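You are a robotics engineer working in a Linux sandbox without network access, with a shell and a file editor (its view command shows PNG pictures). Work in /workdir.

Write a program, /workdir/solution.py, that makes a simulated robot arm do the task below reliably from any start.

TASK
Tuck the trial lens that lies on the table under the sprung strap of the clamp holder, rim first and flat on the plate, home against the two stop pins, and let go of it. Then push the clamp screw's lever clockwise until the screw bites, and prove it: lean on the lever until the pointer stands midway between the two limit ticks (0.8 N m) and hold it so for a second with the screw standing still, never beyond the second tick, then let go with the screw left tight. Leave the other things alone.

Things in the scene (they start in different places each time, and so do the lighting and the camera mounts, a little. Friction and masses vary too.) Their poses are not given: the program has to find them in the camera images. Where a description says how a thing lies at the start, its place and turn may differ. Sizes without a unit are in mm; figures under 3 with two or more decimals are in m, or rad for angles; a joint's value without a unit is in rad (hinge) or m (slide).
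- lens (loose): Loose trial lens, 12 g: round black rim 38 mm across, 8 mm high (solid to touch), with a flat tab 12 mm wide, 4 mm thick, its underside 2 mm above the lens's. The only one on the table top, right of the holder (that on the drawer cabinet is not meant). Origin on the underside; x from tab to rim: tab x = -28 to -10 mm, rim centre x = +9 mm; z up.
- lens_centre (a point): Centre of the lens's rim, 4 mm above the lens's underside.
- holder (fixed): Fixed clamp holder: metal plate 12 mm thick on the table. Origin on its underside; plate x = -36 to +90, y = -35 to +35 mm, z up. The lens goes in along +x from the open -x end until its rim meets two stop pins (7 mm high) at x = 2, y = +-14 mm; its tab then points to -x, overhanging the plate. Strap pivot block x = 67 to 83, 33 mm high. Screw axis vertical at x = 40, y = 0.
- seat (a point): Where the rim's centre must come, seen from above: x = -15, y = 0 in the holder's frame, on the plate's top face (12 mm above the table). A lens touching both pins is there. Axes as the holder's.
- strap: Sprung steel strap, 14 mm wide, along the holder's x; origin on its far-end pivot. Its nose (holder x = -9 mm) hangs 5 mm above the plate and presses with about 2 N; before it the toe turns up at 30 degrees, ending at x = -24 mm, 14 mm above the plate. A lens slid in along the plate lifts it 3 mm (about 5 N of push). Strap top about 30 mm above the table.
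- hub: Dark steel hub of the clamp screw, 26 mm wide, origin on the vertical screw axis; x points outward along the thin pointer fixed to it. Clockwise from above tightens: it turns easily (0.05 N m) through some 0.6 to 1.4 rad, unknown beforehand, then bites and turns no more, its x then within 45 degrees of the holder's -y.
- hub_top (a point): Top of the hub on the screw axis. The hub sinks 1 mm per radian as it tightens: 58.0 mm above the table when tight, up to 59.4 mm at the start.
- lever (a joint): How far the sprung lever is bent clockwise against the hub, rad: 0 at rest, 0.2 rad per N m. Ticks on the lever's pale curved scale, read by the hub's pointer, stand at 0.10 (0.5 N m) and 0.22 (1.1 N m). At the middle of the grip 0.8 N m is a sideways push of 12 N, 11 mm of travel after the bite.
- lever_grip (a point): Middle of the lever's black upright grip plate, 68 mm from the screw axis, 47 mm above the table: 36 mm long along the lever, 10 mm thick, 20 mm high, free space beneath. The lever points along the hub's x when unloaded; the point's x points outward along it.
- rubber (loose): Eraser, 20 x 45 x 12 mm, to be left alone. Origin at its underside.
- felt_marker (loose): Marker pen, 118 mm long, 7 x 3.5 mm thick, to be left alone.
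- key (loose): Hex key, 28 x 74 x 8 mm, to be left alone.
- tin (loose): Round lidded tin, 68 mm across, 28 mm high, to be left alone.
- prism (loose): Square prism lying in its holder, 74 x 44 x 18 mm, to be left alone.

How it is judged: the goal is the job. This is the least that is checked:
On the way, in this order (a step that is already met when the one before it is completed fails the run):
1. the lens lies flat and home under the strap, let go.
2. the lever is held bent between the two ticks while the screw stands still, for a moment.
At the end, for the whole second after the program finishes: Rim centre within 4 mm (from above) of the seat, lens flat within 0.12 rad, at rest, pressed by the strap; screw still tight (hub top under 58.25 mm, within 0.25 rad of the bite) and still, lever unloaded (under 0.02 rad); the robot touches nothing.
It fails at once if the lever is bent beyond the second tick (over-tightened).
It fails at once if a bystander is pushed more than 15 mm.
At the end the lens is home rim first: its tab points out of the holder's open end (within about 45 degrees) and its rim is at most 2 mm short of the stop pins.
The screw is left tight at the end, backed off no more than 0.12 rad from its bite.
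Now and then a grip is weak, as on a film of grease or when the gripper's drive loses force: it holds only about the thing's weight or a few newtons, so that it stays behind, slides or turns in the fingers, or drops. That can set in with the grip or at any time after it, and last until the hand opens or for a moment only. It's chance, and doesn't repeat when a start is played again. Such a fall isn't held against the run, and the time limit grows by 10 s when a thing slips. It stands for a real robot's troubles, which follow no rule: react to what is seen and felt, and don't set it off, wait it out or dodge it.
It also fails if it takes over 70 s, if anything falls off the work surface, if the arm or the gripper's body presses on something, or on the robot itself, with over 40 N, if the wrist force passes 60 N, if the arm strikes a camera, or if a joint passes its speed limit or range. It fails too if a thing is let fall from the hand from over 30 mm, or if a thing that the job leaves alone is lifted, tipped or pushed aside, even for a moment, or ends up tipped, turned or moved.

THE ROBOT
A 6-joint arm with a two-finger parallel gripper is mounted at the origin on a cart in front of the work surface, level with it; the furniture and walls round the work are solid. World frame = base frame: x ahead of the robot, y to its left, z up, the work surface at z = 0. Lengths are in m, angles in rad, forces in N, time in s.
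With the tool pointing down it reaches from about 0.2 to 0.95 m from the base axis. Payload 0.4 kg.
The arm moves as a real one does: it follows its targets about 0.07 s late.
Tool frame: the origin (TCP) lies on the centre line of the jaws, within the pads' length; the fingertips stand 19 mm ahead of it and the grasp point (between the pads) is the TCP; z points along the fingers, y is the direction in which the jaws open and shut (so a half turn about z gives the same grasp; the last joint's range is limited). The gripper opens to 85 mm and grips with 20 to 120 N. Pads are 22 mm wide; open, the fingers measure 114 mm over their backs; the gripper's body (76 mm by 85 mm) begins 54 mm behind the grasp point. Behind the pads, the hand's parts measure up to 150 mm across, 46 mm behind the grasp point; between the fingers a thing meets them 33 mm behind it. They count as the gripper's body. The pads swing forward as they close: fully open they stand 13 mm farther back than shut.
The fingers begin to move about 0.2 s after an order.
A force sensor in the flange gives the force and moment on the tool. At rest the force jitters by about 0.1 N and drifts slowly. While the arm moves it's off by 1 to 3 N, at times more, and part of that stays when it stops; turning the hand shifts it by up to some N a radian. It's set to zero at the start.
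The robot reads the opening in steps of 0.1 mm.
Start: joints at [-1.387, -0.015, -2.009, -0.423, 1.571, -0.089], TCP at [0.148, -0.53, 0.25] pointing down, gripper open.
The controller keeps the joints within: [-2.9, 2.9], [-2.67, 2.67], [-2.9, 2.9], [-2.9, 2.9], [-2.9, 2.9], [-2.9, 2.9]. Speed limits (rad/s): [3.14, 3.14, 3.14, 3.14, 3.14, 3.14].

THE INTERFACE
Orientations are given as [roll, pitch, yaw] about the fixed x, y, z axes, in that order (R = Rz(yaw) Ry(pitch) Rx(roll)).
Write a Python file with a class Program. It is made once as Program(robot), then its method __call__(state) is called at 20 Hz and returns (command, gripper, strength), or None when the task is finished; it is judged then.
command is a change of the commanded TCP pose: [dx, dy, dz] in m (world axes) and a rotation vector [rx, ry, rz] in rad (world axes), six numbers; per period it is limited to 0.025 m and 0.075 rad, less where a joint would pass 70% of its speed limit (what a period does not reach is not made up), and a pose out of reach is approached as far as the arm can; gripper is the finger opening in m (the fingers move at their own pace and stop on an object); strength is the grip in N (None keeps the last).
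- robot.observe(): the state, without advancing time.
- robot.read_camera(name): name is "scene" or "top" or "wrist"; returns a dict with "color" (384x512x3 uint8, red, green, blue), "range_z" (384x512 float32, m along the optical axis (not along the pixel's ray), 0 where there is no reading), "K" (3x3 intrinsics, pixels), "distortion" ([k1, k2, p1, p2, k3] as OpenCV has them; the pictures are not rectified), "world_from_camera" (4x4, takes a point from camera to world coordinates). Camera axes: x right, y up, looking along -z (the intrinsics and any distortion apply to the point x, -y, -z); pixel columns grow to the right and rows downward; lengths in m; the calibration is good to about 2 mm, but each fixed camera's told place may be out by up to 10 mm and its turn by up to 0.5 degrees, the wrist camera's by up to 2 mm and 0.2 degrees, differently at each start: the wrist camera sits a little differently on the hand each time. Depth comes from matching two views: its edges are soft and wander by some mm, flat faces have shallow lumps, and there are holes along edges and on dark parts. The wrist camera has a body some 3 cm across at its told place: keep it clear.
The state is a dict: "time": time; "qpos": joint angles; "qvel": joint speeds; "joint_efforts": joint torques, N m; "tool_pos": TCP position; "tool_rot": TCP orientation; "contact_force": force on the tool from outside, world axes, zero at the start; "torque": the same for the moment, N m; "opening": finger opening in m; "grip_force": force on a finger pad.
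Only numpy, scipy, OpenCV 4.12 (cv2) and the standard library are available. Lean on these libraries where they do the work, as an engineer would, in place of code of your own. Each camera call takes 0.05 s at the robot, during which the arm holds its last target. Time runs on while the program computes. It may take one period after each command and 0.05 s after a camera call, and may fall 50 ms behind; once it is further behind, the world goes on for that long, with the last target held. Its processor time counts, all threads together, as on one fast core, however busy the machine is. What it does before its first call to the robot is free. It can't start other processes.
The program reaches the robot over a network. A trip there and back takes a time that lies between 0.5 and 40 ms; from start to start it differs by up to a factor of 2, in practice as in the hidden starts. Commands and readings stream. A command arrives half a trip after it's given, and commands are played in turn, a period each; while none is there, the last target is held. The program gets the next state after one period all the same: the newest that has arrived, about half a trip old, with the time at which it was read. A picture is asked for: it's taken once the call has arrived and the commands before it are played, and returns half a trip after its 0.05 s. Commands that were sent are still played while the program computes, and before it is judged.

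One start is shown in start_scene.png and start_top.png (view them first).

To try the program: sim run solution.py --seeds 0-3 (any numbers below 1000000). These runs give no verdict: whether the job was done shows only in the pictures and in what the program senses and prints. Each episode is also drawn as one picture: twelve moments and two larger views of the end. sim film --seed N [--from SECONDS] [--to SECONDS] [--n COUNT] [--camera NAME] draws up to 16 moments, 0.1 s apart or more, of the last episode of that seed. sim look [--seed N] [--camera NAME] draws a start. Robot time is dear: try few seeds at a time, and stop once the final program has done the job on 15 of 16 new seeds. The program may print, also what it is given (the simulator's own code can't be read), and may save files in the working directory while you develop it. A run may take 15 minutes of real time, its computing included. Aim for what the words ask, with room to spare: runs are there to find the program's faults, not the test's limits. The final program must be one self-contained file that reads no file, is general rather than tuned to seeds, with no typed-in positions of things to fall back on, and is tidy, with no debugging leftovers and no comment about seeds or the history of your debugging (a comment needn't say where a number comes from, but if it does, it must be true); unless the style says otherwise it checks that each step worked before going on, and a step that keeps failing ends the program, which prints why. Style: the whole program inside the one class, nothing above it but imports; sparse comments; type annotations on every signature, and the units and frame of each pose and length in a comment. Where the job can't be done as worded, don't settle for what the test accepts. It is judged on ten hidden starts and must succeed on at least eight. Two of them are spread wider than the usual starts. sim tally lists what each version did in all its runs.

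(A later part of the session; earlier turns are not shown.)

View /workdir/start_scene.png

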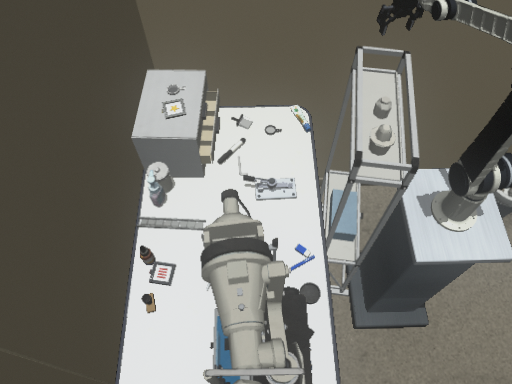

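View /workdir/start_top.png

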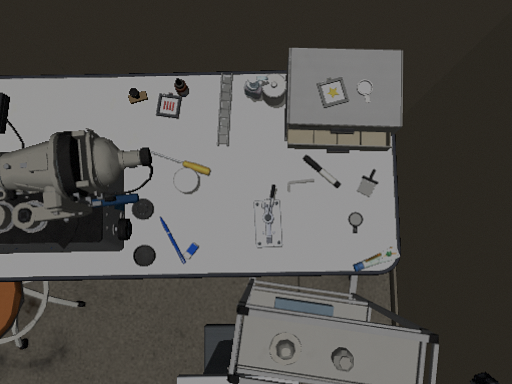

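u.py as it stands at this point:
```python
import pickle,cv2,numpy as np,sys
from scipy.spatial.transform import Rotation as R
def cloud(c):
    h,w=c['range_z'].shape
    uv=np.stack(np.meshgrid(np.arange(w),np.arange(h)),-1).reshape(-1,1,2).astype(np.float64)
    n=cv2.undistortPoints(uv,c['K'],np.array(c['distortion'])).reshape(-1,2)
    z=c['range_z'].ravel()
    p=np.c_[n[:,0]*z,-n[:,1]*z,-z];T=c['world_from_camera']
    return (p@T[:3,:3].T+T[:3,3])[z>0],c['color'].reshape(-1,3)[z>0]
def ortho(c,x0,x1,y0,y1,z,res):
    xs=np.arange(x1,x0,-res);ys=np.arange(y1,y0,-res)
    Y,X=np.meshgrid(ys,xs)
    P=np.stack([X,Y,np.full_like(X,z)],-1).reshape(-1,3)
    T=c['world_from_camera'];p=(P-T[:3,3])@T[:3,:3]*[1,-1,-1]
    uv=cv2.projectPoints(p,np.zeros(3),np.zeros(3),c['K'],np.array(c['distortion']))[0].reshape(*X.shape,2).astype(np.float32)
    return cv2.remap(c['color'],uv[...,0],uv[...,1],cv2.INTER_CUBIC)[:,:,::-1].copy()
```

```bash
cd /workdir; cat > solution.py <<'E'
from collections.abc import Callable, Generator
from typing import Any

import cv2
import numpy as np
from scipy import ndimage, optimize
from scipy.spatial.distance import cdist
from scipy.spatial.transform import Rotation


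class Program:
    """Tucks the trial lens under the clamp's strap, then tightens and proves the screw.

    Lengths are in m, angles in rad, forces in N, moments in N m. A pose is a 4x4 matrix,
    in the world frame unless noted. The lens frame used here has its origin under the rim's
    centre, on the underside, with x from tab to rim.
    """

    Array = np.ndarray
    View = dict[str, np.ndarray]
    Steps = Generator[np.ndarray, None, Any]

    PERIOD = 0.05  # s
    ATTEMPTS = 6

    PLATE_TOP = 0.012  # m, world z
    SEAT_X = -0.015  # m, holder frame
    HUB_X = 0.040  # m, holder frame
    GRIP_RADIUS = 0.068  # m from the screw axis
    PROOF_TORQUE = 0.8  # N m
    FREE_TORQUE = 0.05  # N m
    LEVER_STIFFNESS = 5.0  # N m / rad

    TIP_CORNER = np.array([0.011, 0.0, 0.0184])  # m, tool frame: lowest corner of a leaning pad
    SENSOR = np.array([0.0, 0.0, -0.163])  # m, tool frame: the point that moments refer to
    JAW_GAP = 0.026  # m, opening round the tab
    STRENGTH = 40.0  # N

    LOOK_HEIGHT = 0.15  # m, world z of the TCP for pictures and for travel over the table
    CELL = 0.005  # m, pitch of the height map
    MARGIN = 0.004  # m, least modelled clearance to move with
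    AMPLE = 0.020  # m, clearance beyond which more is of no use

    class Failure(Exception):
        """The job cannot go on."""

    class Slip(Exception):
        """The lens is no longer held as it was gripped."""

    def __init__(self, robot: Any) -> None:
        self.robot = robot
        self.state: dict[str, Any] = {}
        self.opening = 0.085  # m, as ordered
        self.aim = np.eye(4)  # TCP pose that the commands so far should give
        self.holder = np.eye(4)
        self.lever = 0.0  # rad about the screw axis, from world x
        self.camera = np.zeros(3)  # m, tool frame: the wrist camera
        self.cells = np.zeros((0, 3))  # m, world: tops of the columns seen from above
        self.furniture = np.zeros((0, 3))  # m, world: those cells that stand in the way
        self.bare = np.zeros((0, 2))  # m, world x, y: places with room to set the lens down
        self.in_hand = np.eye(4)  # tool frame: the lens as seen when it was gripped
        self.job = self.run()

        rim = np.vstack([self.circle(0, 0, 0.019, 0, 0.008, 28)[3:-2],
                         self.circle(0, 0, -0.0162, 0.0063, 0.008, 24)])
        self.rim_outline = rim
        self.lens_outline = np.vstack([rim, self.bar(-0.037, -0.021, 0.006, 0.002, 0.006)[:-3]])
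        screws = [self.circle(x, y, 0.0045, 0.012, 0.013, 10) for x in (-0.026, 0.080) for y in (-0.026, 0.026)]
        self.holder_outline = np.vstack([*screws, self.circle(self.HUB_X, 0, 0.009, 0.052, 0.059, 10)])
        self.grip_outline = self.bar(0.053, 0.086, 0.005, 0.040, 0.055)

    def __call__(self, state: dict[str, Any]) -> tuple[Array, float, float] | None:
        self.state = state
        try:
            command = next(self.job, None)
        except self.Failure as failure:
            print(f"Stopped: {failure}")
            return None
        return None if command is None else (command, self.opening, self.STRENGTH)

    # ---- The job ----

    def run(self) -> Steps:
        self.aim = self.tool()
        top = self.picture("top")
        self.camera = (np.linalg.inv(self.aim) @ self.picture("wrist")["pose"])[:3, 3]
        self.map_heights(top)
        rough_holder, rough_lens = self.find_from_top(top)

        yield from self.fly_in(self.holder_viewpoint(rough_holder))
        self.find_holder(self.picture("wrist"), rough_holder, 0.03, 0.25)
        shift = self.holder[:3, 3] - rough_holder[:3, 3]
        self.map_room(top, rough_lens, shift)

        yield from self.seat_lens(rough_lens[:3, 3] + shift)
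        yield from self.tighten()
        print("Done: the lens is home, the screw is tight and proved.")

    def seat_lens(self, near: Array) -> Steps:
        """near: m, world, roughly where the lens lies."""
        for _ in range(self.ATTEMPTS):
            lens = yield from self.look_for_lens(near)
            if self.is_home(lens):
                return
            lean, route, final = self.plan_lens(lens)
            try:
                yield from self.pick(lens, lean)
                yield from self.carry(route, lean)
                yield from (self.push_home(lean) if final else self.set_down(route[-1], lean))
            except self.Slip as slip:
                print(f"Trying again: {slip}.")
                yield from self.rescue(lean)
            near = self.held(lean)[:3, 3]
            yield from self.let_go()
        if not self.is_home((yield from self.look_for_lens(near))):
            raise self.Failure("the lens would not go home.")

    def tighten(self) -> Steps:
        for _ in range(3):
            proved = yield from self.work_lever()
            yield from self.move(self.holder_viewpoint(self.holder), 0.25, settle=True)
            view = self.picture("wrist")
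            self.find_holder(view, self.holder, 0.004, 0.02)
            if not self.is_home(self.find_lens(view, self.seat()[:3, 3], 0.01)):
                raise self.Failure("the lens moved while the screw was tightened.")
            if proved is not None and abs(self.wrap(self.lever - proved)) < 0.06:
                return
            print("Trying again: the screw is not proved tight.")
        raise self.Failure("the screw could not be proved tight.")

    # ---- Geometry ----

    @staticmethod
    def pose(x: Any = 0.0, y: Any = 0.0, z: Any = 0.0, yaw: Any = 0.0) -> Array:
        """Level pose at x, y, z (m); arrays give a stack of poses."""
        x, y, z, yaw = np.broadcast_arrays(x, y, z, yaw)
        pose = np.tile(np.eye(4), (*x.shape, 1, 1))
        pose[..., 0, 0] = pose[..., 1, 1] = np.cos(yaw)
        pose[..., 1, 0], pose[..., 0, 1] = np.sin(yaw), -np.sin(yaw)
        pose[..., :3, 3] = np.stack([x, y, z], -1)
        return pose

    @staticmethod
    def yaw(pose: Array) -> float:
        return float(np.arctan2(pose[1, 0], pose[0, 0]))

    @staticmethod
    def wrap(angle: Any) -> Any:
        return (angle + np.pi) % (2 * np.pi) - np.pi

    @staticmethod
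    def apply(pose: Array, points: Array) -> Array:
        return points @ pose[:3, :3].T + pose[:3, 3]

    @staticmethod
    def pointing_down(lean: float = 0.0) -> Array:
        """Tool pose at the origin, the hand leaning over towards +x."""
        pose = np.eye(4)
        pose[:3, :3] = Rotation.from_euler("xyz", [np.pi, lean, 0]).as_matrix()
        return pose

    def tool(self) -> Array:
        pose = self.pose(*self.state["tool_pos"])
        pose[:3, :3] = Rotation.from_euler("xyz", self.state["tool_rot"]).as_matrix()
        return pose

    def seat(self, back: float = 0.0, side: float = 0.0, up: float = 0.0) -> Array:
        """Lens pose at the seat, moved along the holder's -x, y and z (m)."""
        return self.holder @ self.pose(self.SEAT_X - back, side, self.PLATE_TOP + up)

    def hub(self) -> Array:
        """m, world: the screw axis at table level."""
        return self.apply(self.holder, np.array([self.HUB_X, 0, 0]))

    def grasp(self, lean: float) -> Array:
        """Tool pose in the lens frame: pads on the tab, just clear of the rim and the table."""
        pose = self.pointing_down(lean)
        corner = np.array([-0.0215 - 0.007 * np.tan(lean), 0, 0.0008])
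        pose[:3, 3] = corner - pose[:3, :3] @ self.TIP_CORNER
        return pose

    def held(self, lean: float) -> Array:
        """Pose of a lens that sits in the hand as it should."""
        return self.aim @ np.linalg.inv(self.grasp(lean))

    def viewpoint(self, under: Array) -> Array:
        """Tool pose that puts the wrist camera above the level pose `under`."""
        pose = self.pose(under[0, 3], under[1, 3], self.LOOK_HEIGHT, self.yaw(under)) @ self.pointing_down()
        pose[:2, 3] -= (pose[:3, :3] @ self.camera)[:2]
        return pose

    def holder_viewpoint(self, holder: Array) -> Array:
        return self.viewpoint(holder @ self.pose(0.095))

    # ---- Seeing ----

    @staticmethod
    def circle(x: float, y: float, radius: float, low: float, high: float, count: int) -> Array:
        """Outline of a dark upright cylinder (m, its owner's frame); a negative radius is a hole.

        An outline's rows are x, y, the normal from dark to light, and the wall's low and high z.
        """
        angle = np.linspace(-np.pi, np.pi, count, endpoint=False)
        normal = np.c_[np.cos(angle), np.sin(angle)]
        return np.c_[[x, y] + radius * normal, normal, np.tile([low, high], (count, 1))]

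    @staticmethod
    def bar(start: float, end: float, half: float, low: float, high: float) -> Array:
        """Outline of a dark bar along x (m, its owner's frame): start, sides, end."""
        sides = [(x, s * half, 0, s) for x in np.linspace(start + 0.002, end - 0.002, 8) for s in (-1, 1)]
        ends = [[(x, y, s, 0) for y in (-half / 2, 0, half / 2)] for x, s in ((start, -1), (end, 1))]
        return np.array([(*row, low, high) for row in ends[0] + sides + ends[1]])

    def picture(self, name: str) -> View:
        shot = self.robot.read_camera(name)
        matrix, depth = shot["K"], shot["range_z"]
        maps = cv2.initUndistortRectifyMap(matrix, np.asarray(shot["distortion"]), None, matrix,
                                           depth.shape[::-1], cv2.CV_32FC1)
        grey = cv2.cvtColor(shot["color"], cv2.COLOR_RGB2GRAY).astype(np.float32)
        return {"grey": cv2.remap(grey, *maps, cv2.INTER_CUBIC, borderMode=cv2.BORDER_REPLICATE),
                "depth": cv2.remap(depth, *maps, cv2.INTER_NEAREST),
                "K": matrix, "pose": shot["world_from_camera"] @ np.diag([1.0, -1, -1, 1])}

    @staticmethod
    def sample(view: View, points: Array) -> Array:
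        """Brightness at world points (m), NaN outside the picture."""
        rays = (points.reshape(-1, 3) - view["pose"][:3, 3]) @ (view["pose"][:3, :3] @ view["K"].T)
        pixels = (rays[:, 1::-1] / rays[:, 2:]).T
        return ndimage.map_coordinates(view["grey"], pixels, order=1, cval=np.nan).reshape(points.shape[:-1])

    def contrast(self, view: View, outline: Array, poses: Array, gap: float) -> Array:
        """Mean dark-to-light step across the outline, sampled `gap` (m) either side, per level pose."""
        turn = poses[:, :2, :2].transpose(0, 2, 1)
        edge = outline[:, :2] @ turn + poses[:, None, :2, 3]
        normal = outline[:, 2:4] @ turn
        # A wall that faces the camera ends at its foot, any other at its top.
        facing = np.sum(normal * (view["pose"][:2, 3] - edge), -1) > 0
        height = np.where(facing, outline[:, 4], outline[:, 5]) + poses[:, None, 2, 3]
        dark, light = (self.sample(view, np.dstack([edge + side * normal, height]))
                       for side in (-min(gap, 0.0015), gap))
        return np.nan_to_num((light - dark) / (light + dark + 30)).clip(-0.2, 0.6).mean(1)

    def search(self, view: View, outline: Array, poses: Array, gap: float) -> tuple[Array, float]:
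        poses = poses.reshape(-1, 4, 4)
        scores = np.concatenate([self.contrast(view, outline, part, gap)
                                 for part in np.array_split(poses, len(poses) // 2000 + 1)])
        return poses[scores.argmax()], float(scores.max())

    def around(self, centre: Array, reach: float, step: float, yaws: Any) -> Array:
        """Level poses on a square grid (m) about the world point `centre`."""
        offsets = np.arange(-reach, reach + step / 2, step)
        x, y, yaw = np.meshgrid(centre[0] + offsets, centre[1] + offsets, yaws)
        return self.pose(x, y, centre[2], yaw)

    def refine(self, view: View, outline: Array, pose: Array) -> tuple[Array, float]:
        def moved(change: Array) -> Array:
            return pose @ self.pose(change[0] * 0.001, change[1] * 0.001, 0, change[2] * 0.03)

        def cost(change: Array, gap: float) -> float:
            return -self.contrast(view, outline, moved(change)[None], gap)[0]

        for gap in (0.0016, 0.0008):
            fit = optimize.minimize(cost, np.zeros(3), (gap,), method="Nelder-Mead", options={
                "initial_simplex": np.vstack([np.zeros(3), np.eye(3)]), "xatol": 0.03, "fatol": 1e-3})
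            pose = moved(fit.x)
        return pose, float(-fit.fun)

    def map_heights(self, top: View) -> None:
        """Levels the top camera by the table, then keeps the highest point in each cell."""
        depth = cv2.medianBlur(top["depth"], 3)
        rows, columns = np.nonzero(depth)
        local = np.c_[columns, rows, np.ones(len(rows))] @ np.linalg.inv(top["K"]).T * depth[rows, columns, None]
        for band in (0.03, 0.008, 0.005):
            points = self.apply(top["pose"], local)
            table = points[(abs(points[:, 2]) < band) & (points[:, 0] > 0.2)]
            middle = table.mean(0)
            normal = np.linalg.eigh(np.cov(table.T))[1][:, 0]
            level = self.pose(middle[0], middle[1])
            level[:3, :3] = Rotation.align_vectors([0, 0, 1], normal * np.sign(normal[2]))[0].as_matrix()
            top["pose"] = level @ self.pose(*-middle) @ top["pose"]
        points = self.apply(top["pose"], local)
        spheres = self.robot_spheres(self.aim)
        points = points[(points[:, 2] > -0.02) & (points[:, 0] > 0.2) & (abs(points[:, 1]) < 0.7)]
        points = points[cdist(points, spheres[:, :3]).min(1) > 0.09]
        points = points[np.argsort(-points[:, 2])]
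        cell, first = np.unique(np.round(points[:, :2] / self.CELL), axis=0, return_index=True)
        self.cells = np.c_[cell * self.CELL, points[first, 2]]

    def find_from_top(self, top: View) -> tuple[Array, Array]:
        """Rough poses of the holder and of the lens's rim."""
        cells = self.cells[np.hypot(self.cells[:, 0], self.cells[:, 1]) < 0.85]
        low, tall = cells[cells[:, 2] < 0.015], cells[cells[:, 2] > 0.075]
        hubs = cells[(cells[:, 2] > 0.035) & (cells[:, 2] < 0.075)]
        hubs = hubs[cdist(hubs[:, :2], tall[:, :2]).min(1) > 0.05]
        if not len(hubs):
            raise self.Failure("nothing on the table is as high as the holder.")
        poses = self.pose(hubs[:, :1], hubs[:, 1:2], 0, np.arange(-1.2, 1.2, 0.04)) @ self.pose(-self.HUB_X)
        holder, _ = self.search(top, self.holder_outline, poses, 0.004)
        poses = self.around(holder[:3, 3], 0.006, 0.0015, self.yaw(holder) + np.linspace(-0.09, 0.09, 7))
        holder, holder_score = self.search(top, self.holder_outline, poses, 0.003)

        low = low[low[:, 1] < holder[1, 3]]
        poses = self.pose(low[:, 0], low[:, 1])
        poses = poses[np.argsort(-self.contrast(top, self.rim_outline[::2], poses, 0.006))[:40]]
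        poses = poses[:, None] @ self.around(np.zeros(3), 0.003, 0.001, 0).reshape(-1, 4, 4)
        lens, lens_score = self.search(top, self.rim_outline, poses, 0.004)
        self.note("top", holder_score, lens_score)
        if min(holder_score, lens_score) < 0.08:
            raise self.Failure("the top camera does not show both the holder and the lens.")
        return holder, lens

    def map_room(self, top: View, lens: Array, shift: Array) -> None:
        """Obstacles and bare places; `shift` (m, world) takes the top camera's view to the wrist's."""
        tops = self.cells
        patch = self.around(np.zeros(3), 0.005, 0.0025, 0).reshape(-1, 4, 4)[:, :3, 3]
        shades = self.sample(top, tops[:, None] * [1, 1, 0] + patch)
        plain = (abs(tops[:, 2]) < 0.009) & (shades.std(1) < 0.05 * shades.mean(1))
        was_lens = np.linalg.norm(tops[:, :2] - lens[:2, 3], axis=1) < 0.044
        index = np.round((tops[:, :2] - tops[:, :2].min(0)) / self.CELL).astype(int) + 1
        free = np.zeros(index.max(0) + 2, bool)
        free[tuple(index.T)] = plain | (was_lens & (tops[:, 2] < 0.014))
        room = ndimage.distance_transform_edt(ndimage.binary_closing(free), self.CELL)[tuple(index.T)]
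        self.cells = tops = tops + shift
        self.bare = tops[(room > 0.04) & (index % 3 == 0).all(1), :2]
        local = self.apply(np.linalg.inv(self.holder), tops)
        on_holder = (np.hypot(local[:, 0] - self.HUB_X, local[:, 1]) < 0.1) & (tops[:, 2] < 0.07)
        self.furniture = tops[(tops[:, 2] > 0.009) & ~on_holder & ~was_lens]

    def find_holder(self, view: View, near: Array, reach: float, turn: float) -> None:
        """Sets the holder's pose and the lever's angle, searching within `reach` (m) and `turn`."""
        poses = self.around(near[:3, 3], reach, 0.0025, self.yaw(near) + np.arange(-turn, turn + 0.01, 0.04))
        holder, _ = self.search(view, self.holder_outline, poses, 0.003)
        self.holder, score = self.refine(view, self.holder_outline, holder)
        poses = self.pose(*self.hub(), np.arange(-np.pi, np.pi, 0.005))
        lever, lever_score = self.search(view, self.grip_outline, poses, 0.0012)
        self.lever = self.yaw(lever)
        self.note("holder", self.holder[:2, 3], self.yaw(self.holder), score, self.lever, lever_score)
        if min(score, lever_score) < 0.12:
            raise self.Failure("the wrist camera does not show the holder and its lever.")

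    def find_lens(self, view: View, near: Array, reach: float) -> Array | None:
        """Pose of the lens, on the table or the plate, within `reach` (m) of the world point `near`."""
        found = []
        for height in (0.0, self.PLATE_TOP):
            centre = np.array([near[0], near[1], height])
            rim, _ = self.search(view, self.rim_outline, self.around(centre, reach, 0.002, 0), 0.003)
            poses = self.around(rim[:3, 3], 0.001, 0.001, np.arange(-np.pi, np.pi, 0.06))
            found.append(self.refine(view, self.lens_outline, self.search(view, self.lens_outline, poses, 0.0015)[0]))
        lens, score = found[int(self.plate_distance(found[1][0]) < 0)]
        self.note("lens", lens[:3, 3], self.yaw(lens), score, (np.linalg.inv(self.seat()) @ lens)[:3, 3])
        return lens if score > 0.2 else None

    def plate_distance(self, lens: Array) -> float:
        """m from the rim's centre to the plate's outline, negative over the plate."""
        beyond = abs((np.linalg.inv(self.holder) @ lens)[:2, 3] - [0.027, 0]) - [0.063, 0.035]
        return float(np.linalg.norm(beyond.clip(0)) + min(beyond.max(), 0))

    def is_home(self, lens: Array | None) -> bool:
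        if lens is None:
            return False
        offset = np.linalg.inv(self.seat()) @ lens
        return bool(np.linalg.norm(offset[:3, 3]) < 0.0013 and abs(self.yaw(offset)) < 0.6)

    def look_for_lens(self, near: Array) -> Steps:
        """Returns the pose of the lens that lies about the world point `near` (m)."""
        for reach in (0.04, 0.11, 0.02):
            at_holder = np.linalg.norm(near[:2] - self.seat()[:2, 3]) < 0.04
            above = self.viewpoint(self.pose(near[0], near[1], 0, self.yaw(self.holder)) @ self.pose(0.045))
            yield from self.move(self.holder_viewpoint(self.holder) if at_holder else above, 0.25, settle=True)
            view = self.picture("wrist")
            if at_holder:
                self.find_holder(view, self.holder, 0.004, 0.02)
            lens = self.find_lens(view, near, reach)
            if lens is not None:
                if np.linalg.norm(lens[:2, 3] - near[:2]) < 0.04:
                    return lens
                near = lens[:3, 3]
        raise self.Failure("the lens is nowhere to be seen.")

    # ---- Planning ----

    def robot_spheres(self, tool: Array) -> Array:
        """Rows of x, y, z (world) and radius (m) that cover the hand, the wrist and the forearm."""
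        hand = [(*self.camera, 0.021)]
        hand += [(x, y, z, 0.018) for x in (-0.014, 0, 0.014) for y in (-0.025, 0, 0.025) for z in (-0.072, -0.09)]
        hand += [(0, y, z, 0.017) for y in (-0.044, -0.022, 0.022, 0.044) for z in (-0.04, -0.06)]
        hand += [(0, 0, z, 0.04) for z in np.arange(-0.11, -0.23, -0.025)]
        hand = np.array(hand)
        hand[:, :3] = self.apply(tool, hand[:, :3])

        # m: the arm's shoulder height and links, and the wrist's offset from the plane of the arm
        shoulder, upper, fore, link, flange, offset = 0.2116, 0.408, 0.4254, 0.1661, 0.1947, 0.049
        wrist = tool[:3, 3] - flange * tool[:3, 2]
        bearing = np.arctan2(wrist[1], wrist[0]) - np.arcsin(offset / np.hypot(wrist[0], wrist[1]))
        out, left, up = self.pose(yaw=bearing)[:3, :3].T
        along = np.cross(tool[:3, 2], left)
        knuckle = wrist - link * along / np.linalg.norm(along)
        span = complex(knuckle @ out, knuckle[2] - shoulder)
        rise = np.arccos(np.clip((upper**2 + abs(span)**2 - fore**2) / (2 * upper * abs(span)), -1, 1))
        elbow = upper * np.cos(np.angle(span) + rise) * out + (shoulder + upper * np.sin(np.angle(span) + rise)) * up
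        root = knuckle - offset * left
        arm = np.vstack([np.linspace(wrist, knuckle, 6), np.linspace(knuckle, root - 0.015 * left, 4),
                         np.linspace(root, (root + elbow) / 2, 12)])
        return np.vstack([hand, np.c_[arm, np.full(len(arm), 0.033)]])

    def holder_columns(self, with_lever: bool) -> Array:
        """m, world: top points of the hub and, if asked, of the lever."""
        rings = [self.circle(0, 0, radius, 0, top, 16)[:, [0, 1, 5]] for radius, top in ((0.009, 0.059), (0.013, 0.052))]
        if with_lever:
            rings.append(self.bar(0.010, 0.088, 0.005, 0, 0.057)[:, [0, 1, 5]])
        return self.apply(self.pose(*self.hub(), self.lever), np.vstack(rings))

    def clearance(self, tools: list[Array], with_lever: bool = True) -> float:
        """Least gap (m), up to AMPLE, between the robot at these tool poses and what stands about."""
        least = self.AMPLE
        for tool in tools:
            spheres = self.robot_spheres(tool)
            for tops in (self.furniture, self.holder_columns(with_lever)):
                tops = tops[((tops[:, :2] > spheres[:, :2].min(0) - 0.06)
                             & (tops[:, :2] < spheres[:, :2].max(0) + 0.06)).all(1)]
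                above = (spheres[:, 2:3] - tops[:, 2]).clip(0)
                gaps = np.sqrt(cdist(spheres[:, :2], tops[:, :2], "sqeuclidean") + above**2) - spheres[:, 3:]
                least = min(least, gaps.min(initial=least))
        return float(least)

    def route(self, lens: Array, goals: list[Array]) -> list[Array]:
        """Lens poses in short hops over the goals, as low as the things underneath allow."""
        corners = np.array([[*pose[:2, 3], self.yaw(pose)] for pose in [lens, *goals]])
        stops = [corners[:1]]
        for start, end in zip(corners, corners[1:]):
            hops = int(np.linalg.norm((end - start)[:2]) / 0.09) + 1
            stops.append(np.linspace(start, end, hops + 1)[1:])
        stops = np.vstack(stops)
        track = np.linspace(stops[:-1, :2], stops[1:, :2], 6).reshape(-1, 2)
        things = self.furniture[self.furniture[:, 2] < 0.04]
        under = things[cdist(things[:, :2], track).min(1, initial=1) < 0.045, 2]
        height = max(under.max(initial=0) + 0.009, self.PLATE_TOP + 0.006)
        return list(self.pose(stops[:, 0], stops[:, 1], height, stops[:, 2]))

    def best_lean(self, lenses: list[Array]) -> tuple[float, float]:
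        """The hand's lean with most room for holding the lens at all these poses, and that room (m).

        Upright, the forearm comes down on furniture before the table; leaning too far, the hand
        meets the hub or the camera meets what stands behind.
        """
        leans = sorted(np.radians(np.arange(0, 49, 3)), key=lambda lean: abs(lean - 0.4))
        rooms = []
        for lean in leans:
            rooms.append(self.clearance([lens @ self.grasp(lean) for lens in lenses]))
            if rooms[-1] >= self.AMPLE:
                break
        return float(leans[np.argmax(rooms)]), max(rooms)

    def plan_lens(self, lens: Array) -> tuple[float, list[Array], bool]:
        """The lean, the lens poses to pass through, and whether they lead into the holder."""
        local = np.linalg.inv(self.seat()) @ lens
        if abs(local[2, 3]) < 0.001 and abs(local[1, 3]) < 0.006 and abs(self.yaw(local)) < 0.5:
            self.note("push again")
            return self.best_lean([lens, self.seat(-0.002)])[0], [], True

        gate = [self.seat(0.032)]
        if abs(local[1, 3]) > 0.08 and local[0, 3] > -0.032:
            gate.insert(0, self.seat(0.032, np.sign(local[1, 3]) * 0.065))
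        route = self.route(lens, gate)
        entry = [self.seat(0.032, up=0.006), self.seat(0.026), self.seat(-0.002)]
        lean, room = self.best_lean([lens, *route, *entry])
        entry_lean, entry_room = self.best_lean([*self.route(gate[0], gate), *entry])
        self.note("plan", np.degrees(lean), room, np.degrees(entry_lean), entry_room, route[0][2, 3])
        flat = self.plate_distance(lens) > 0.018
        if flat and room > max(min(entry_room - 0.002, 0.010), self.MARGIN):
            return lean, route, True

        # No one grip suits both ends: move the lens to a place where the holder's grip fits.
        place = self.bare_place(self.seat(0.0, -0.13), [entry_lean])
        route = self.route(lens, [place]) + [place]
        lean, room = self.best_lean([lens, *route])
        self.note("stage", place[:2, 3], np.degrees(lean), room)
        if min(room, entry_room) < self.MARGIN:
            raise self.Failure("there is no room for the arm to bring the lens to the holder.")
        return lean, route, False

    def bare_place(self, near: Array, leans: list[float]) -> Array:
        """Lens pose on bare table, close to the pose `near`, with room for the hand at these leans."""
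        order = np.argsort(np.linalg.norm(self.bare - near[:2, 3], axis=1))
        for x, y in self.bare[order[:80]]:
            place = self.pose(x, y, 0, self.yaw(near))
            if (np.linalg.inv(self.holder) @ place)[1, 3] < 0 and self.clearance(
                    [place @ self.grasp(lean) for lean in leans]) > 0.012:
                return place
        raise self.Failure("there is no free place to set the lens down.")

    def finger_pose(self, angle: float, turn: Array, standoff: float = 0.0) -> Array:
        """Tool pose with the shut fingertips behind the lever at `angle`, `standoff` (m) short of it."""
        lever = self.pose(*self.hub(), angle)
        pose = turn.copy()
        # m, tool frame: the fingertips' cross-section where it is level with the grip's middle
        centre = np.array([0, 0, 0.012])
        behind = lever[:3, 1] @ turn[:3, :3]
        depth = abs(behind[0]) * 0.011 + abs(behind[1]) * 0.0075
        target = self.apply(lever, np.array([self.GRIP_RADIUS, 0.005 + depth + standoff, 0.047]))
        pose[:3, 3] = target - turn[:3, :3] @ centre
        return pose

    def plan_lever(self) -> tuple[Array, float]:
        """One hand orientation for the whole push, and the angle by which the screw must bite."""
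        last = max(self.lever - 1.5, self.yaw(self.holder) - 0.75 * np.pi - 0.1)
        hub = self.hub()
        outward = self.pose(yaw=np.arctan2(hub[1] - 0.04, hub[0]))
        best, most = np.eye(4), self.MARGIN
        for spin in (0.5, 1.0, 1.6, 2.2):
            for lean in (0.35, 0.5, 0.2, 0.05):
                turn = outward @ self.pointing_down(lean) @ self.pose(yaw=-spin)
                sweep = np.linspace(self.lever + 0.15, last - 0.2, 7)
                room = self.clearance([self.finger_pose(angle, turn) for angle in sweep], with_lever=False)
                if room > most:
                    best, most = turn, room
                    self.note("lever plan", spin, lean, room)
                if most > 0.015:
                    return best, last
        if most == self.MARGIN:
            raise self.Failure("there is no room for the arm to turn the lever.")
        return best, last

    # ---- Moving ----

    @staticmethod
    def difference(start: Array, goal: Array) -> Array:
        """Shift (m) and rotation vector from one pose to another, in world axes."""
        turn = Rotation.from_matrix(goal[:3, :3] @ start[:3, :3].T)
        return np.r_[goal[:3, 3] - start[:3, 3], turn.as_rotvec()]

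    def step(self, goal: Array) -> Steps:
        command, self.aim = self.difference(self.aim, goal), goal
        yield command

    def wait(self, periods: int) -> Steps:
        for _ in range(periods):
            yield np.zeros(6)

    def tare(self) -> Steps:
        """Returns the mean force (N, world axes) over a short rest."""
        readings = []
        for _ in range(4):
            yield from self.wait(1)
            readings.append(self.state["contact_force"])
        return np.mean(readings, 0)

    def move(self, goal: Array, speed: float, settle: bool = False,
             watch: Callable[[], bool] | None = None) -> Steps:
        """Straight move at a mean `speed` (m/s); returns False if `watch` cut it short."""
        start, change = self.aim, self.difference(self.aim, goal)
        length, angle = np.linalg.norm(change[:3]), np.linalg.norm(change[3:])
        duration = max(length / speed, angle / 0.7, 2.2 * np.sqrt(length), self.PERIOD)
        phase = np.linspace(0, 1, int(np.ceil(duration / self.PERIOD)) + 1)[1:]
        for share in phase**3 * (10 - 15 * phase + 6 * phase**2):
            pose = self.pose(*start[:3, 3] + share * change[:3])
            pose[:3, :3] = Rotation.from_rotvec(share * change[3:]).as_matrix() @ start[:3, :3]
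            yield from self.step(pose)
            if watch is not None and watch():
                return False
        if settle:
            yield from self.wait(5)
            error = self.difference(self.tool(), goal)
            if np.linalg.norm(error[:3]) > 0.01:
                raise self.Failure("the arm does not reach its target.")
            yield error
            yield from self.wait(3)
        return True

    def feel_move(self, goal: Array, speed: float, limit: float, settle: bool = False) -> Steps:
        """A move that stops, and returns False, when the force changes by `limit` (N)."""
        rest = self.state["contact_force"]
        return (yield from self.move(
            goal, speed, settle, lambda: np.linalg.norm(self.state["contact_force"] - rest) > limit))

    def raised(self, pose: Array, height: float) -> Array:
        """The pose moved up or down to world z = `height` (m)."""
        return self.pose(z=height - pose[2, 3]) @ pose

    def fly_in(self, goal: Array) -> Steps:
        """Rises clear of what lies between the start and `goal`, and crosses over it."""
        track = np.linspace(self.aim[:2, 3], goal[:2, 3], 20)
        under = self.cells[cdist(self.cells[:, :2], track).min(1) < 0.1, 2]
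        height = max(under.max(initial=0), self.aim[2, 3]) + 0.09
        first = self.raised(self.aim, height)
        first[:2, 3] += 0.04 * (track[-1] - track[0])
        yield from self.move(first, 0.2)
        yield from self.move(self.raised(goal, height), 0.25)
        yield from self.move(goal, 0.2, settle=True)

    def fingers(self, opening: float) -> Steps:
        """Orders an opening (m) and waits until the fingers stand still."""
        self.opening = opening
        yield from self.wait(6)
        for _ in range(30):
            before = self.state["opening"]
            yield from self.wait(2)
            if abs(self.state["opening"] - before) < 0.00025:
                return

    # ---- The lens ----

    def pick(self, lens: Array, lean: float) -> Steps:
        goal = lens @ self.grasp(lean)
        self.opening = self.JAW_GAP
        yield from self.move(self.raised(goal, 0.125), 0.25)
        yield from self.move(self.pose(z=0.014) @ goal, 0.15, settle=True)
        if not (yield from self.feel_move(goal, 0.025, 8.0, settle=True)):
            raise self.Slip("the fingers met something on the way to the tab")
        yield from self.fingers(0.0)
        self.note("grip", self.state["opening"], self.state["grip_force"], self.difference(goal, self.tool()))
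        if abs(self.state["opening"] - 0.012) > 0.003:
            raise self.Slip("the fingers did not close on the tab")
        self.in_hand = np.linalg.inv(self.tool()) @ self.see_held(self.held(lean))

    def see_held(self, expected: Array) -> Array:
        """Pose of the held lens's rim as the wrist camera has it, at the expected pose's height."""
        view = self.picture("wrist")
        poses = self.around(expected[:3, 3], 0.006, 0.001, self.yaw(expected))
        lens, score = self.refine(view, self.rim_outline, self.search(view, self.rim_outline, poses, 0.0015)[0])
        self.note("held", (np.linalg.inv(expected) @ lens)[:2, 3], score, self.state["opening"], self.state["grip_force"])
        if score < 0.2:
            raise self.Slip("the lens is not where the hand should hold it")
        return self.pose(*lens[:3, 3], self.yaw(expected))

    def check_held(self) -> None:
        expected = self.tool() @ self.in_hand
        if np.linalg.norm(self.see_held(expected)[:3, 3] - expected[:3, 3]) > 0.002:
            raise self.Slip("the lens has shifted in the fingers")

    def carry_to(self, lens: Array, lean: float, speed: float, settle: bool = False) -> Steps:
        rest = self.state["contact_force"]

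        def upset() -> bool:
            return self.state["opening"] < 0.008 or np.linalg.norm(self.state["contact_force"] - rest) > 10

        if not (yield from self.move(lens @ self.grasp(lean), speed, settle, upset)):
            raise self.Slip("the lens was lost or met something")

    def carry(self, route: list[Array], lean: float) -> Steps:
        for lens in route:
            if lens[2, 3] > 0:
                yield from self.carry_to(lens, lean, 0.08)
                yield from self.wait(3)
                if self.plate_distance(lens) > 0 or lens is not route[0]:
                    self.check_held()

    def push_home(self, lean: float) -> Steps:
        """Slides the lens along the plate until the pins stop it."""
        seat = self.seat()
        ahead, left = seat[:3, 0], seat[:3, 1]
        # The camera's sideways error shows on the held lens just as it does on the holder.
        side = -(self.grasp(lean) @ self.in_hand)[1, 3]
        if (seat - self.held(lean))[:3, 3] @ ahead > 0.028:
            yield from self.carry_to(self.seat(0.032, side, 0.005), lean, 0.05, settle=True)
            yield from self.carry_to(self.seat(0.025, side, 0.0004), lean, 0.03, settle=True)
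            self.check_held()
        rest = yield from self.tare()
        for _ in range(160):
            force = self.state["contact_force"] - rest
            short = (seat[:3, 3] - (self.tool() @ np.linalg.inv(self.grasp(lean)))[:3, 3]) @ ahead
            self.note("push", short, force @ seat[:3, :3], self.state["opening"], self.state["grip_force"])
            if self.state["opening"] < 0.008:
                raise self.Slip("the lens left the fingers")
            if -force @ ahead > (11 if short < 0.004 else 18) or np.linalg.norm(force) > 25 or short < -0.005:
                break
            advance = 0.0006 if short > 0.005 else 0.00025
            give = 0.00004 * (force @ left - np.clip(force @ left, -1, 1))
            yield from self.step(self.pose(*advance * ahead + give * left) @ self.aim)
        yield from self.wait(3)
        for _ in range(15):
            if (rest - self.state["contact_force"]) @ ahead < 5:
                break
            yield from self.step(self.pose(*-0.00015 * ahead) @ self.aim)

    def set_down(self, place: Array, lean: float) -> Steps:
        yield from self.feel_move(self.pose(z=0.0005) @ place @ self.grasp(lean), 0.03, 8.0)

    def rescue(self, lean: float) -> Steps:
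        """Lays a badly held lens on bare table, where it falls flat, ready for a new grip."""
        yield from self.wait(4)
        lens = self.held(lean)
        if abs(self.state["opening"] - 0.012) > 0.003 or self.plate_distance(lens) < 0:
            return
        place = self.bare_place(lens, [lean])
        if lens[2, 3] > 0.005:
            for stop in self.route(lens, [place]):
                if not (yield from self.move(stop @ self.grasp(lean), 0.06, watch=lambda: self.state["opening"] < 0.008)):
                    return
            yield from self.set_down(place, lean)

    def let_go(self) -> Steps:
        yield from self.fingers(self.JAW_GAP)
        yield from self.move(self.pose(z=0.015) @ self.aim, 0.04)
        self.opening = 0.06
        yield from self.move(self.raised(self.aim, 0.125), 0.2)
        self.opening = 0.085

    # ---- The lever ----

    def screw_moment(self) -> float:
        """Clockwise moment about the screw axis that the hand exerts, sensor offset included."""
        arm = self.apply(self.tool(), self.SENSOR) - self.hub()
        return float((self.state["torque"] + np.cross(arm, self.state["contact_force"]))[2])

    def work_lever(self) -> Steps:
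        """Turns and proves the screw; returns the lever's angle at the bite, or None without proof."""
        turn, last = self.plan_lever()
        angle = self.lever + 0.15
        start = self.finger_pose(angle, turn)
        self.opening = 0.0
        yield from self.move(self.raised(start, 0.125), 0.25)
        yield from self.move(self.raised(start, 0.09), 0.15, settle=True)
        if not (yield from self.feel_move(start, 0.05, 8.0)):
            yield from self.move(self.raised(start, 0.125), 0.15)
            return None
        yield from self.wait(4)

        def wrench() -> Array:
            return np.r_[self.state["contact_force"], self.state["torque"]]

        def moment(rest: Array) -> float:
            load = wrench() - rest
            arm = self.apply(self.tool(), self.SENSOR) - self.hub()
            return float((load[3:] + np.cross(arm, load[:3]))[2])

        def tare() -> Steps:
            readings = []
            for _ in range(6):
                yield from self.wait(1)
                readings.append(wrench())
            return np.mean(readings, 0)

        rest = yield from tare()
        while moment(rest) < 0.3 and angle > last:
            angle -= 0.013
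            yield from self.step(self.finger_pose(angle, turn))
            self.note("turn", angle, moment(rest), wrench() - rest, self.state["tool_pos"])
        # Back off for a fresh zero
        for _ in range(14):
            angle += 0.012
            yield from self.step(self.finger_pose(angle, turn))
            self.note("back", angle, moment(rest), wrench() - rest, self.state["tool_pos"])
        yield from self.wait(4)
        self.picture("wrist")
        rest = yield from tare()
        held = 0
        for _ in range(120):
            error = self.PROOF_TORQUE - moment(rest)
            angle -= np.clip(0.15 * error / self.LEVER_STIFFNESS, -0.006, 0.006)
            yield from self.step(self.finger_pose(angle, turn))
            self.note("lean", angle, moment(rest), wrench() - rest, self.state["tool_pos"])
            held = held + 1 if abs(error) < 0.04 else 0
            if held > 5:
                break
        self.picture("wrist")
        for _ in range(28):
            yield from self.wait(1)
            self.note("hold", angle, moment(rest), wrench() - rest, self.state["tool_pos"])
        bite = angle + 0.19
        for _ in range(30):
            angle += 0.01
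            yield from self.step(self.finger_pose(angle, turn))
            self.note("free", angle, moment(rest), wrench() - rest, self.state["tool_pos"])
        yield from self.wait(3)
        self.picture("wrist")
        yield from self.move(self.raised(self.aim, 0.125), 0.12)
        self.opening = 0.085
        return bite

    def note(self, *what: Any) -> None:
        print(what[0], *[np.round(w, 4) for w in what[1:]])
E
cat > off.py <<'E'
from u import *
import glob,time,re
from solution import Program
np.set_printoptions(precision=4,suppress=True,linewidth=200)
p0=pickle.load(open('d/p0.pkl','rb'))
class Rb:
    def __init__(s,c): s.c=c
    def read_camera(s,n): return s.c if n=='top' else p0['wrist']
ims=[]
for f in sorted(glob.glob('d/t*.pkl'),key=lambda f:int(re.findall(r'\d+',f)[0])):
    c=pickle.load(open(f,'rb'));g=Program(Rb(c));g.state=c['st'];g.aim=g.tool();t=time.process_time()
    print('---',f)
    top=g.picture('top');g.camera=(np.linalg.inv(g.aim)@g.picture('wrist')['pose'])[:3,3]
    g.map_heights(top);h,l=g.find_from_top(top);t1=time.process_time()
    g.holder=h;g.map_room(top,l,np.zeros(3))
    g.lever=g.yaw(g.search(top,g.grip_outline,g.pose(*g.hub(),np.arange(-3,3,.02)),.003)[0])
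    l=g.search(top,g.lens_outline,g.around(l[:3,3],0,.001,np.arange(-3,3,.05)),.003)[0]
    print(h[:2,3],round(g.yaw(h),2),round(g.lever-g.yaw(h),2),l[:2,3],round(g.yaw(l),2));t2=time.process_time()
    rt=[]
    try:
        rt=g.plan_lens(l)[1];t3=time.process_time();g.plan_lever();print('t',np.round([t1-t,t2-t1,t3-t2,time.process_time()-t3],2))
    except g.Failure as e: print('FAIL',e)
    X,Y=np.meshgrid(np.arange(.8,.3,-.0016),np.arange(.15,-.45,-.0016),indexing='ij')
    im=cv2.cvtColor(np.nan_to_num(g.sample(top,np.dstack([X,Y,0*X]))).clip(0,255).astype(np.uint8),cv2.COLOR_GRAY2BGR)
    def dot(p,c,r=1): cv2.circle(im,(int((.15-p[1])/.0016),int((.8-p[0])/.0016)),r,c,-1)
    for q in g.furniture: dot(q,(255,0,0),0)
    for q in g.bare: dot(q,(0,160,0))
    for q in g.apply(h,g.holder_outline[:,[0,1,4]]): dot(q,(0,0,255),0)
    for q in g.apply(l,g.lens_outline[:,[0,1,4]]): dot(q,(0,0,255),0)
    for q in rt: dot(q[:2,3],(0,255,255),3)
    ims.append(im)
cv2.imwrite('v.png',np.vstack([np.hstack(ims[i:i+5]) for i in range(0,20,5)]))
E
OMP_NUM_THREADS=1 python3 off.py
```

View /workdir/v.png

```text
--- d/t0_60088092.pkl
top 0.1626 0.2594
[ 0.46   -0.0015] -0.03 -0.59 [ 0.555 -0.271] 0.6
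plan 39.0 0.0073 39.0 0.0073 0.018
lever plan 0.5 0.35 0.0173
t [0.38 0.05 0.25 0.01]
--- d/t1_51889050.pkl
top 0.2162 0.2607
[ 0.4655 -0.0049] 0.16 -0.42 [ 0.578 -0.167] 0.2
plan 39.0 0.0072 39.0 0.0072 0.018
lever plan 0.5 0.35 0.02
t [0.27 0.05 0.22 0.01]
--- d/t2_57390443.pkl
top 0.2371 0.2892
[ 0.5983 -0.0587] -0.12 0.14 [ 0.517 -0.215] -0.35
plan 24.0 0.02 24.0 0.02 0.018
lever plan 2.2 0.2 0.0094
lever plan 2.2 0.05 0.0194
t [0.27 0.05 0.01 0.08]
--- d/t3_53043461.pkl
top 0.159 0.2387
[ 0.5643 -0.0414] 0.2 -0.96 [ 0.531 -0.23 ] -0.45
plan 24.0 0.02 24.0 0.02 0.018
lever plan 0.5 0.35 0.02
t [0.26 0.05 0.01 0.01]
--- d/t4_60654151.pkl
top 0.2097 0.2886
[ 0.479  -0.0599] 0.19 0.25 [ 0.575 -0.313] -0.3
plan 36.0 0.009 36.0 0.009 0.018
lever plan 0.5 0.35 0.02
t [0.42 0.07 0.29 0.01]
--- d/t5_57866260.pkl
top 0.1829 0.2998
[0.5585 0.0481] -0.04 -0.66 [ 0.483 -0.25 ] -0.2
plan 30.0 0.0196 24.0 0.02 0.018
lever plan 0.5 0.35 0.02
t [0.28 0.05 0.15 0.01]
--- d/t6_63035408.pkl
top 0.1953 0.2592
[0.5301 0.0197] -0.05 -0.27 [ 0.512 -0.156] -0.2
plan 30.0 0.0196 30.0 0.0196 0.018
lever plan 0.5 0.35 0.02
t [0.27 0.05 0.23 0.01]
--- d/t7_56742875.pkl
top 0.1891 0.3222
[ 0.5196 -0.0825] -0.24 -0.96 [ 0.557 -0.352] 0.3
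plan 30.0 0.0196 30.0 0.0196 0.018
lever plan 0.5 0.35 0.02
t [0.33 0.08 0.25 0.01]
--- d/t8_58177596.pkl
top 0.1769 0.2783
[ 0.5411 -0.0095] 0.24 -0.56 [ 0.564 -0.191] -0.3
plan 27.0 0.02 27.0 0.02 0.018
lever plan 0.5 0.35 0.02
t [0.28 0.05 0.04 0.01]
--- d/t9_59858062.pkl
top 0.2138 0.2319
[0.4865 0.03  ] 0.0 -0.1 [ 0.616 -0.119] 0.55
plan 36.0 0.0114 36.0 0.0114 0.018
lever plan 0.5 0.35 0.02
t [0.26 0.05 0.23 0.01]
--- d/t10_61678556.pkl
top 0.2384 0.3056
[ 0.574  -0.0549] 0.19 -0.19 [ 0.609 -0.189] 0.1
plan 21.0 0.02 24.0 0.02 0.018
lever plan 0.5 0.35 0.0064
lever plan 0.5 0.2 0.0172
t [0.25 0.05 0.02 0.02]
--- d/t11_60247603.pkl
top 0.148 0.2417
[ 0.5355 -0.0571] -0.16 -0.68 [ 0.509 -0.297] 0.2
plan 30.0 0.0196 30.0 0.0196 0.018
lever plan 0.5 0.35 0.02
t [0.26 0.05 0.27 0.01]
--- d/t12_59054636.pkl
top 0.2027 0.293
[ 0.4786 -0.0517] 0.08 -0.58 [ 0.554 -0.304] 0.15
plan 36.0 0.0114 36.0 0.0114 0.018
lever plan 0.5 0.35 0.02
t [0.34 0.07 0.33 0.01]
--- d/t13_52001037.pkl
top 0.1742 0.2687
[ 0.4676 -0.012 ] -0.24 -0.72 [ 0.632 -0.306] -0.2
plan 33.0 -0.0178 39.0 0.0072 0.0267
stage [ 0.465 -0.135] 21.0 -0.0157
FAIL there is no room for the arm to bring the lens to the holder.
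--- d/t14_56344790.pkl
top 0.1965 0.3131
[ 0.5355 -0.0886] -0.16 -0.58 [ 0.467 -0.216] -0.0
plan 33.0 0.0156 27.0 0.02 0.018
lever plan 0.5 0.35 0.02
t [0.27 0.05 0.14 0.01]
--- d/t15_55667973.pkl
top 0.1709 0.2891
[ 0.5846 -0.0405] -0.24 -0.96 [ 0.497 -0.241] 0.25
plan 30.0 0.0196 24.0 0.02 0.018
lever plan 0.5 0.35 0.0115
lever plan 0.5 0.2 0.02
t [0.26 0.05 0.14 0.02]
--- d/t16_54377857.pkl
top 0.1993 0.2105
[ 0.5785 -0.1515] 0.0 -0.08 [ 0.531 -0.327] -0.15
plan 24.0 0.02 24.0 0.02 0.018
FAIL there is no room for the arm to turn the lever.
--- d/t17_55455077.pkl
top 0.1623 0.2307
[0.5716 0.0383] 0.08 -0.18 [ 0.604 -0.163] 0.1
plan 24.0 0.02 24.0 0.02 0.018
lever plan 0.5 0.35 0.02
t [0.29 0.05 0.01 0.  ]
--- d/t18_60672100.pkl
top 0.2086 0.2733
[ 0.4881 -0.1617] 0.08 0.18 [ 0.568 -0.271] 0.2
plan 33.0 0.0135 33.0 0.0135 0.018
lever plan 0.5 0.35 0.02
t [0.31 0.05 0.28 0.01]
--- d/t19_52934773.pkl
top 0.1782 0.2731
[ 0.5193 -0.0921] -0.2 -0.76 [ 0.513 -0.233] -0.6
plan 30.0 0.0195 30.0 0.0195 0.018
lever plan 0.5 0.35 0.02
t [0.31 0.05 0.24 0.01]
```

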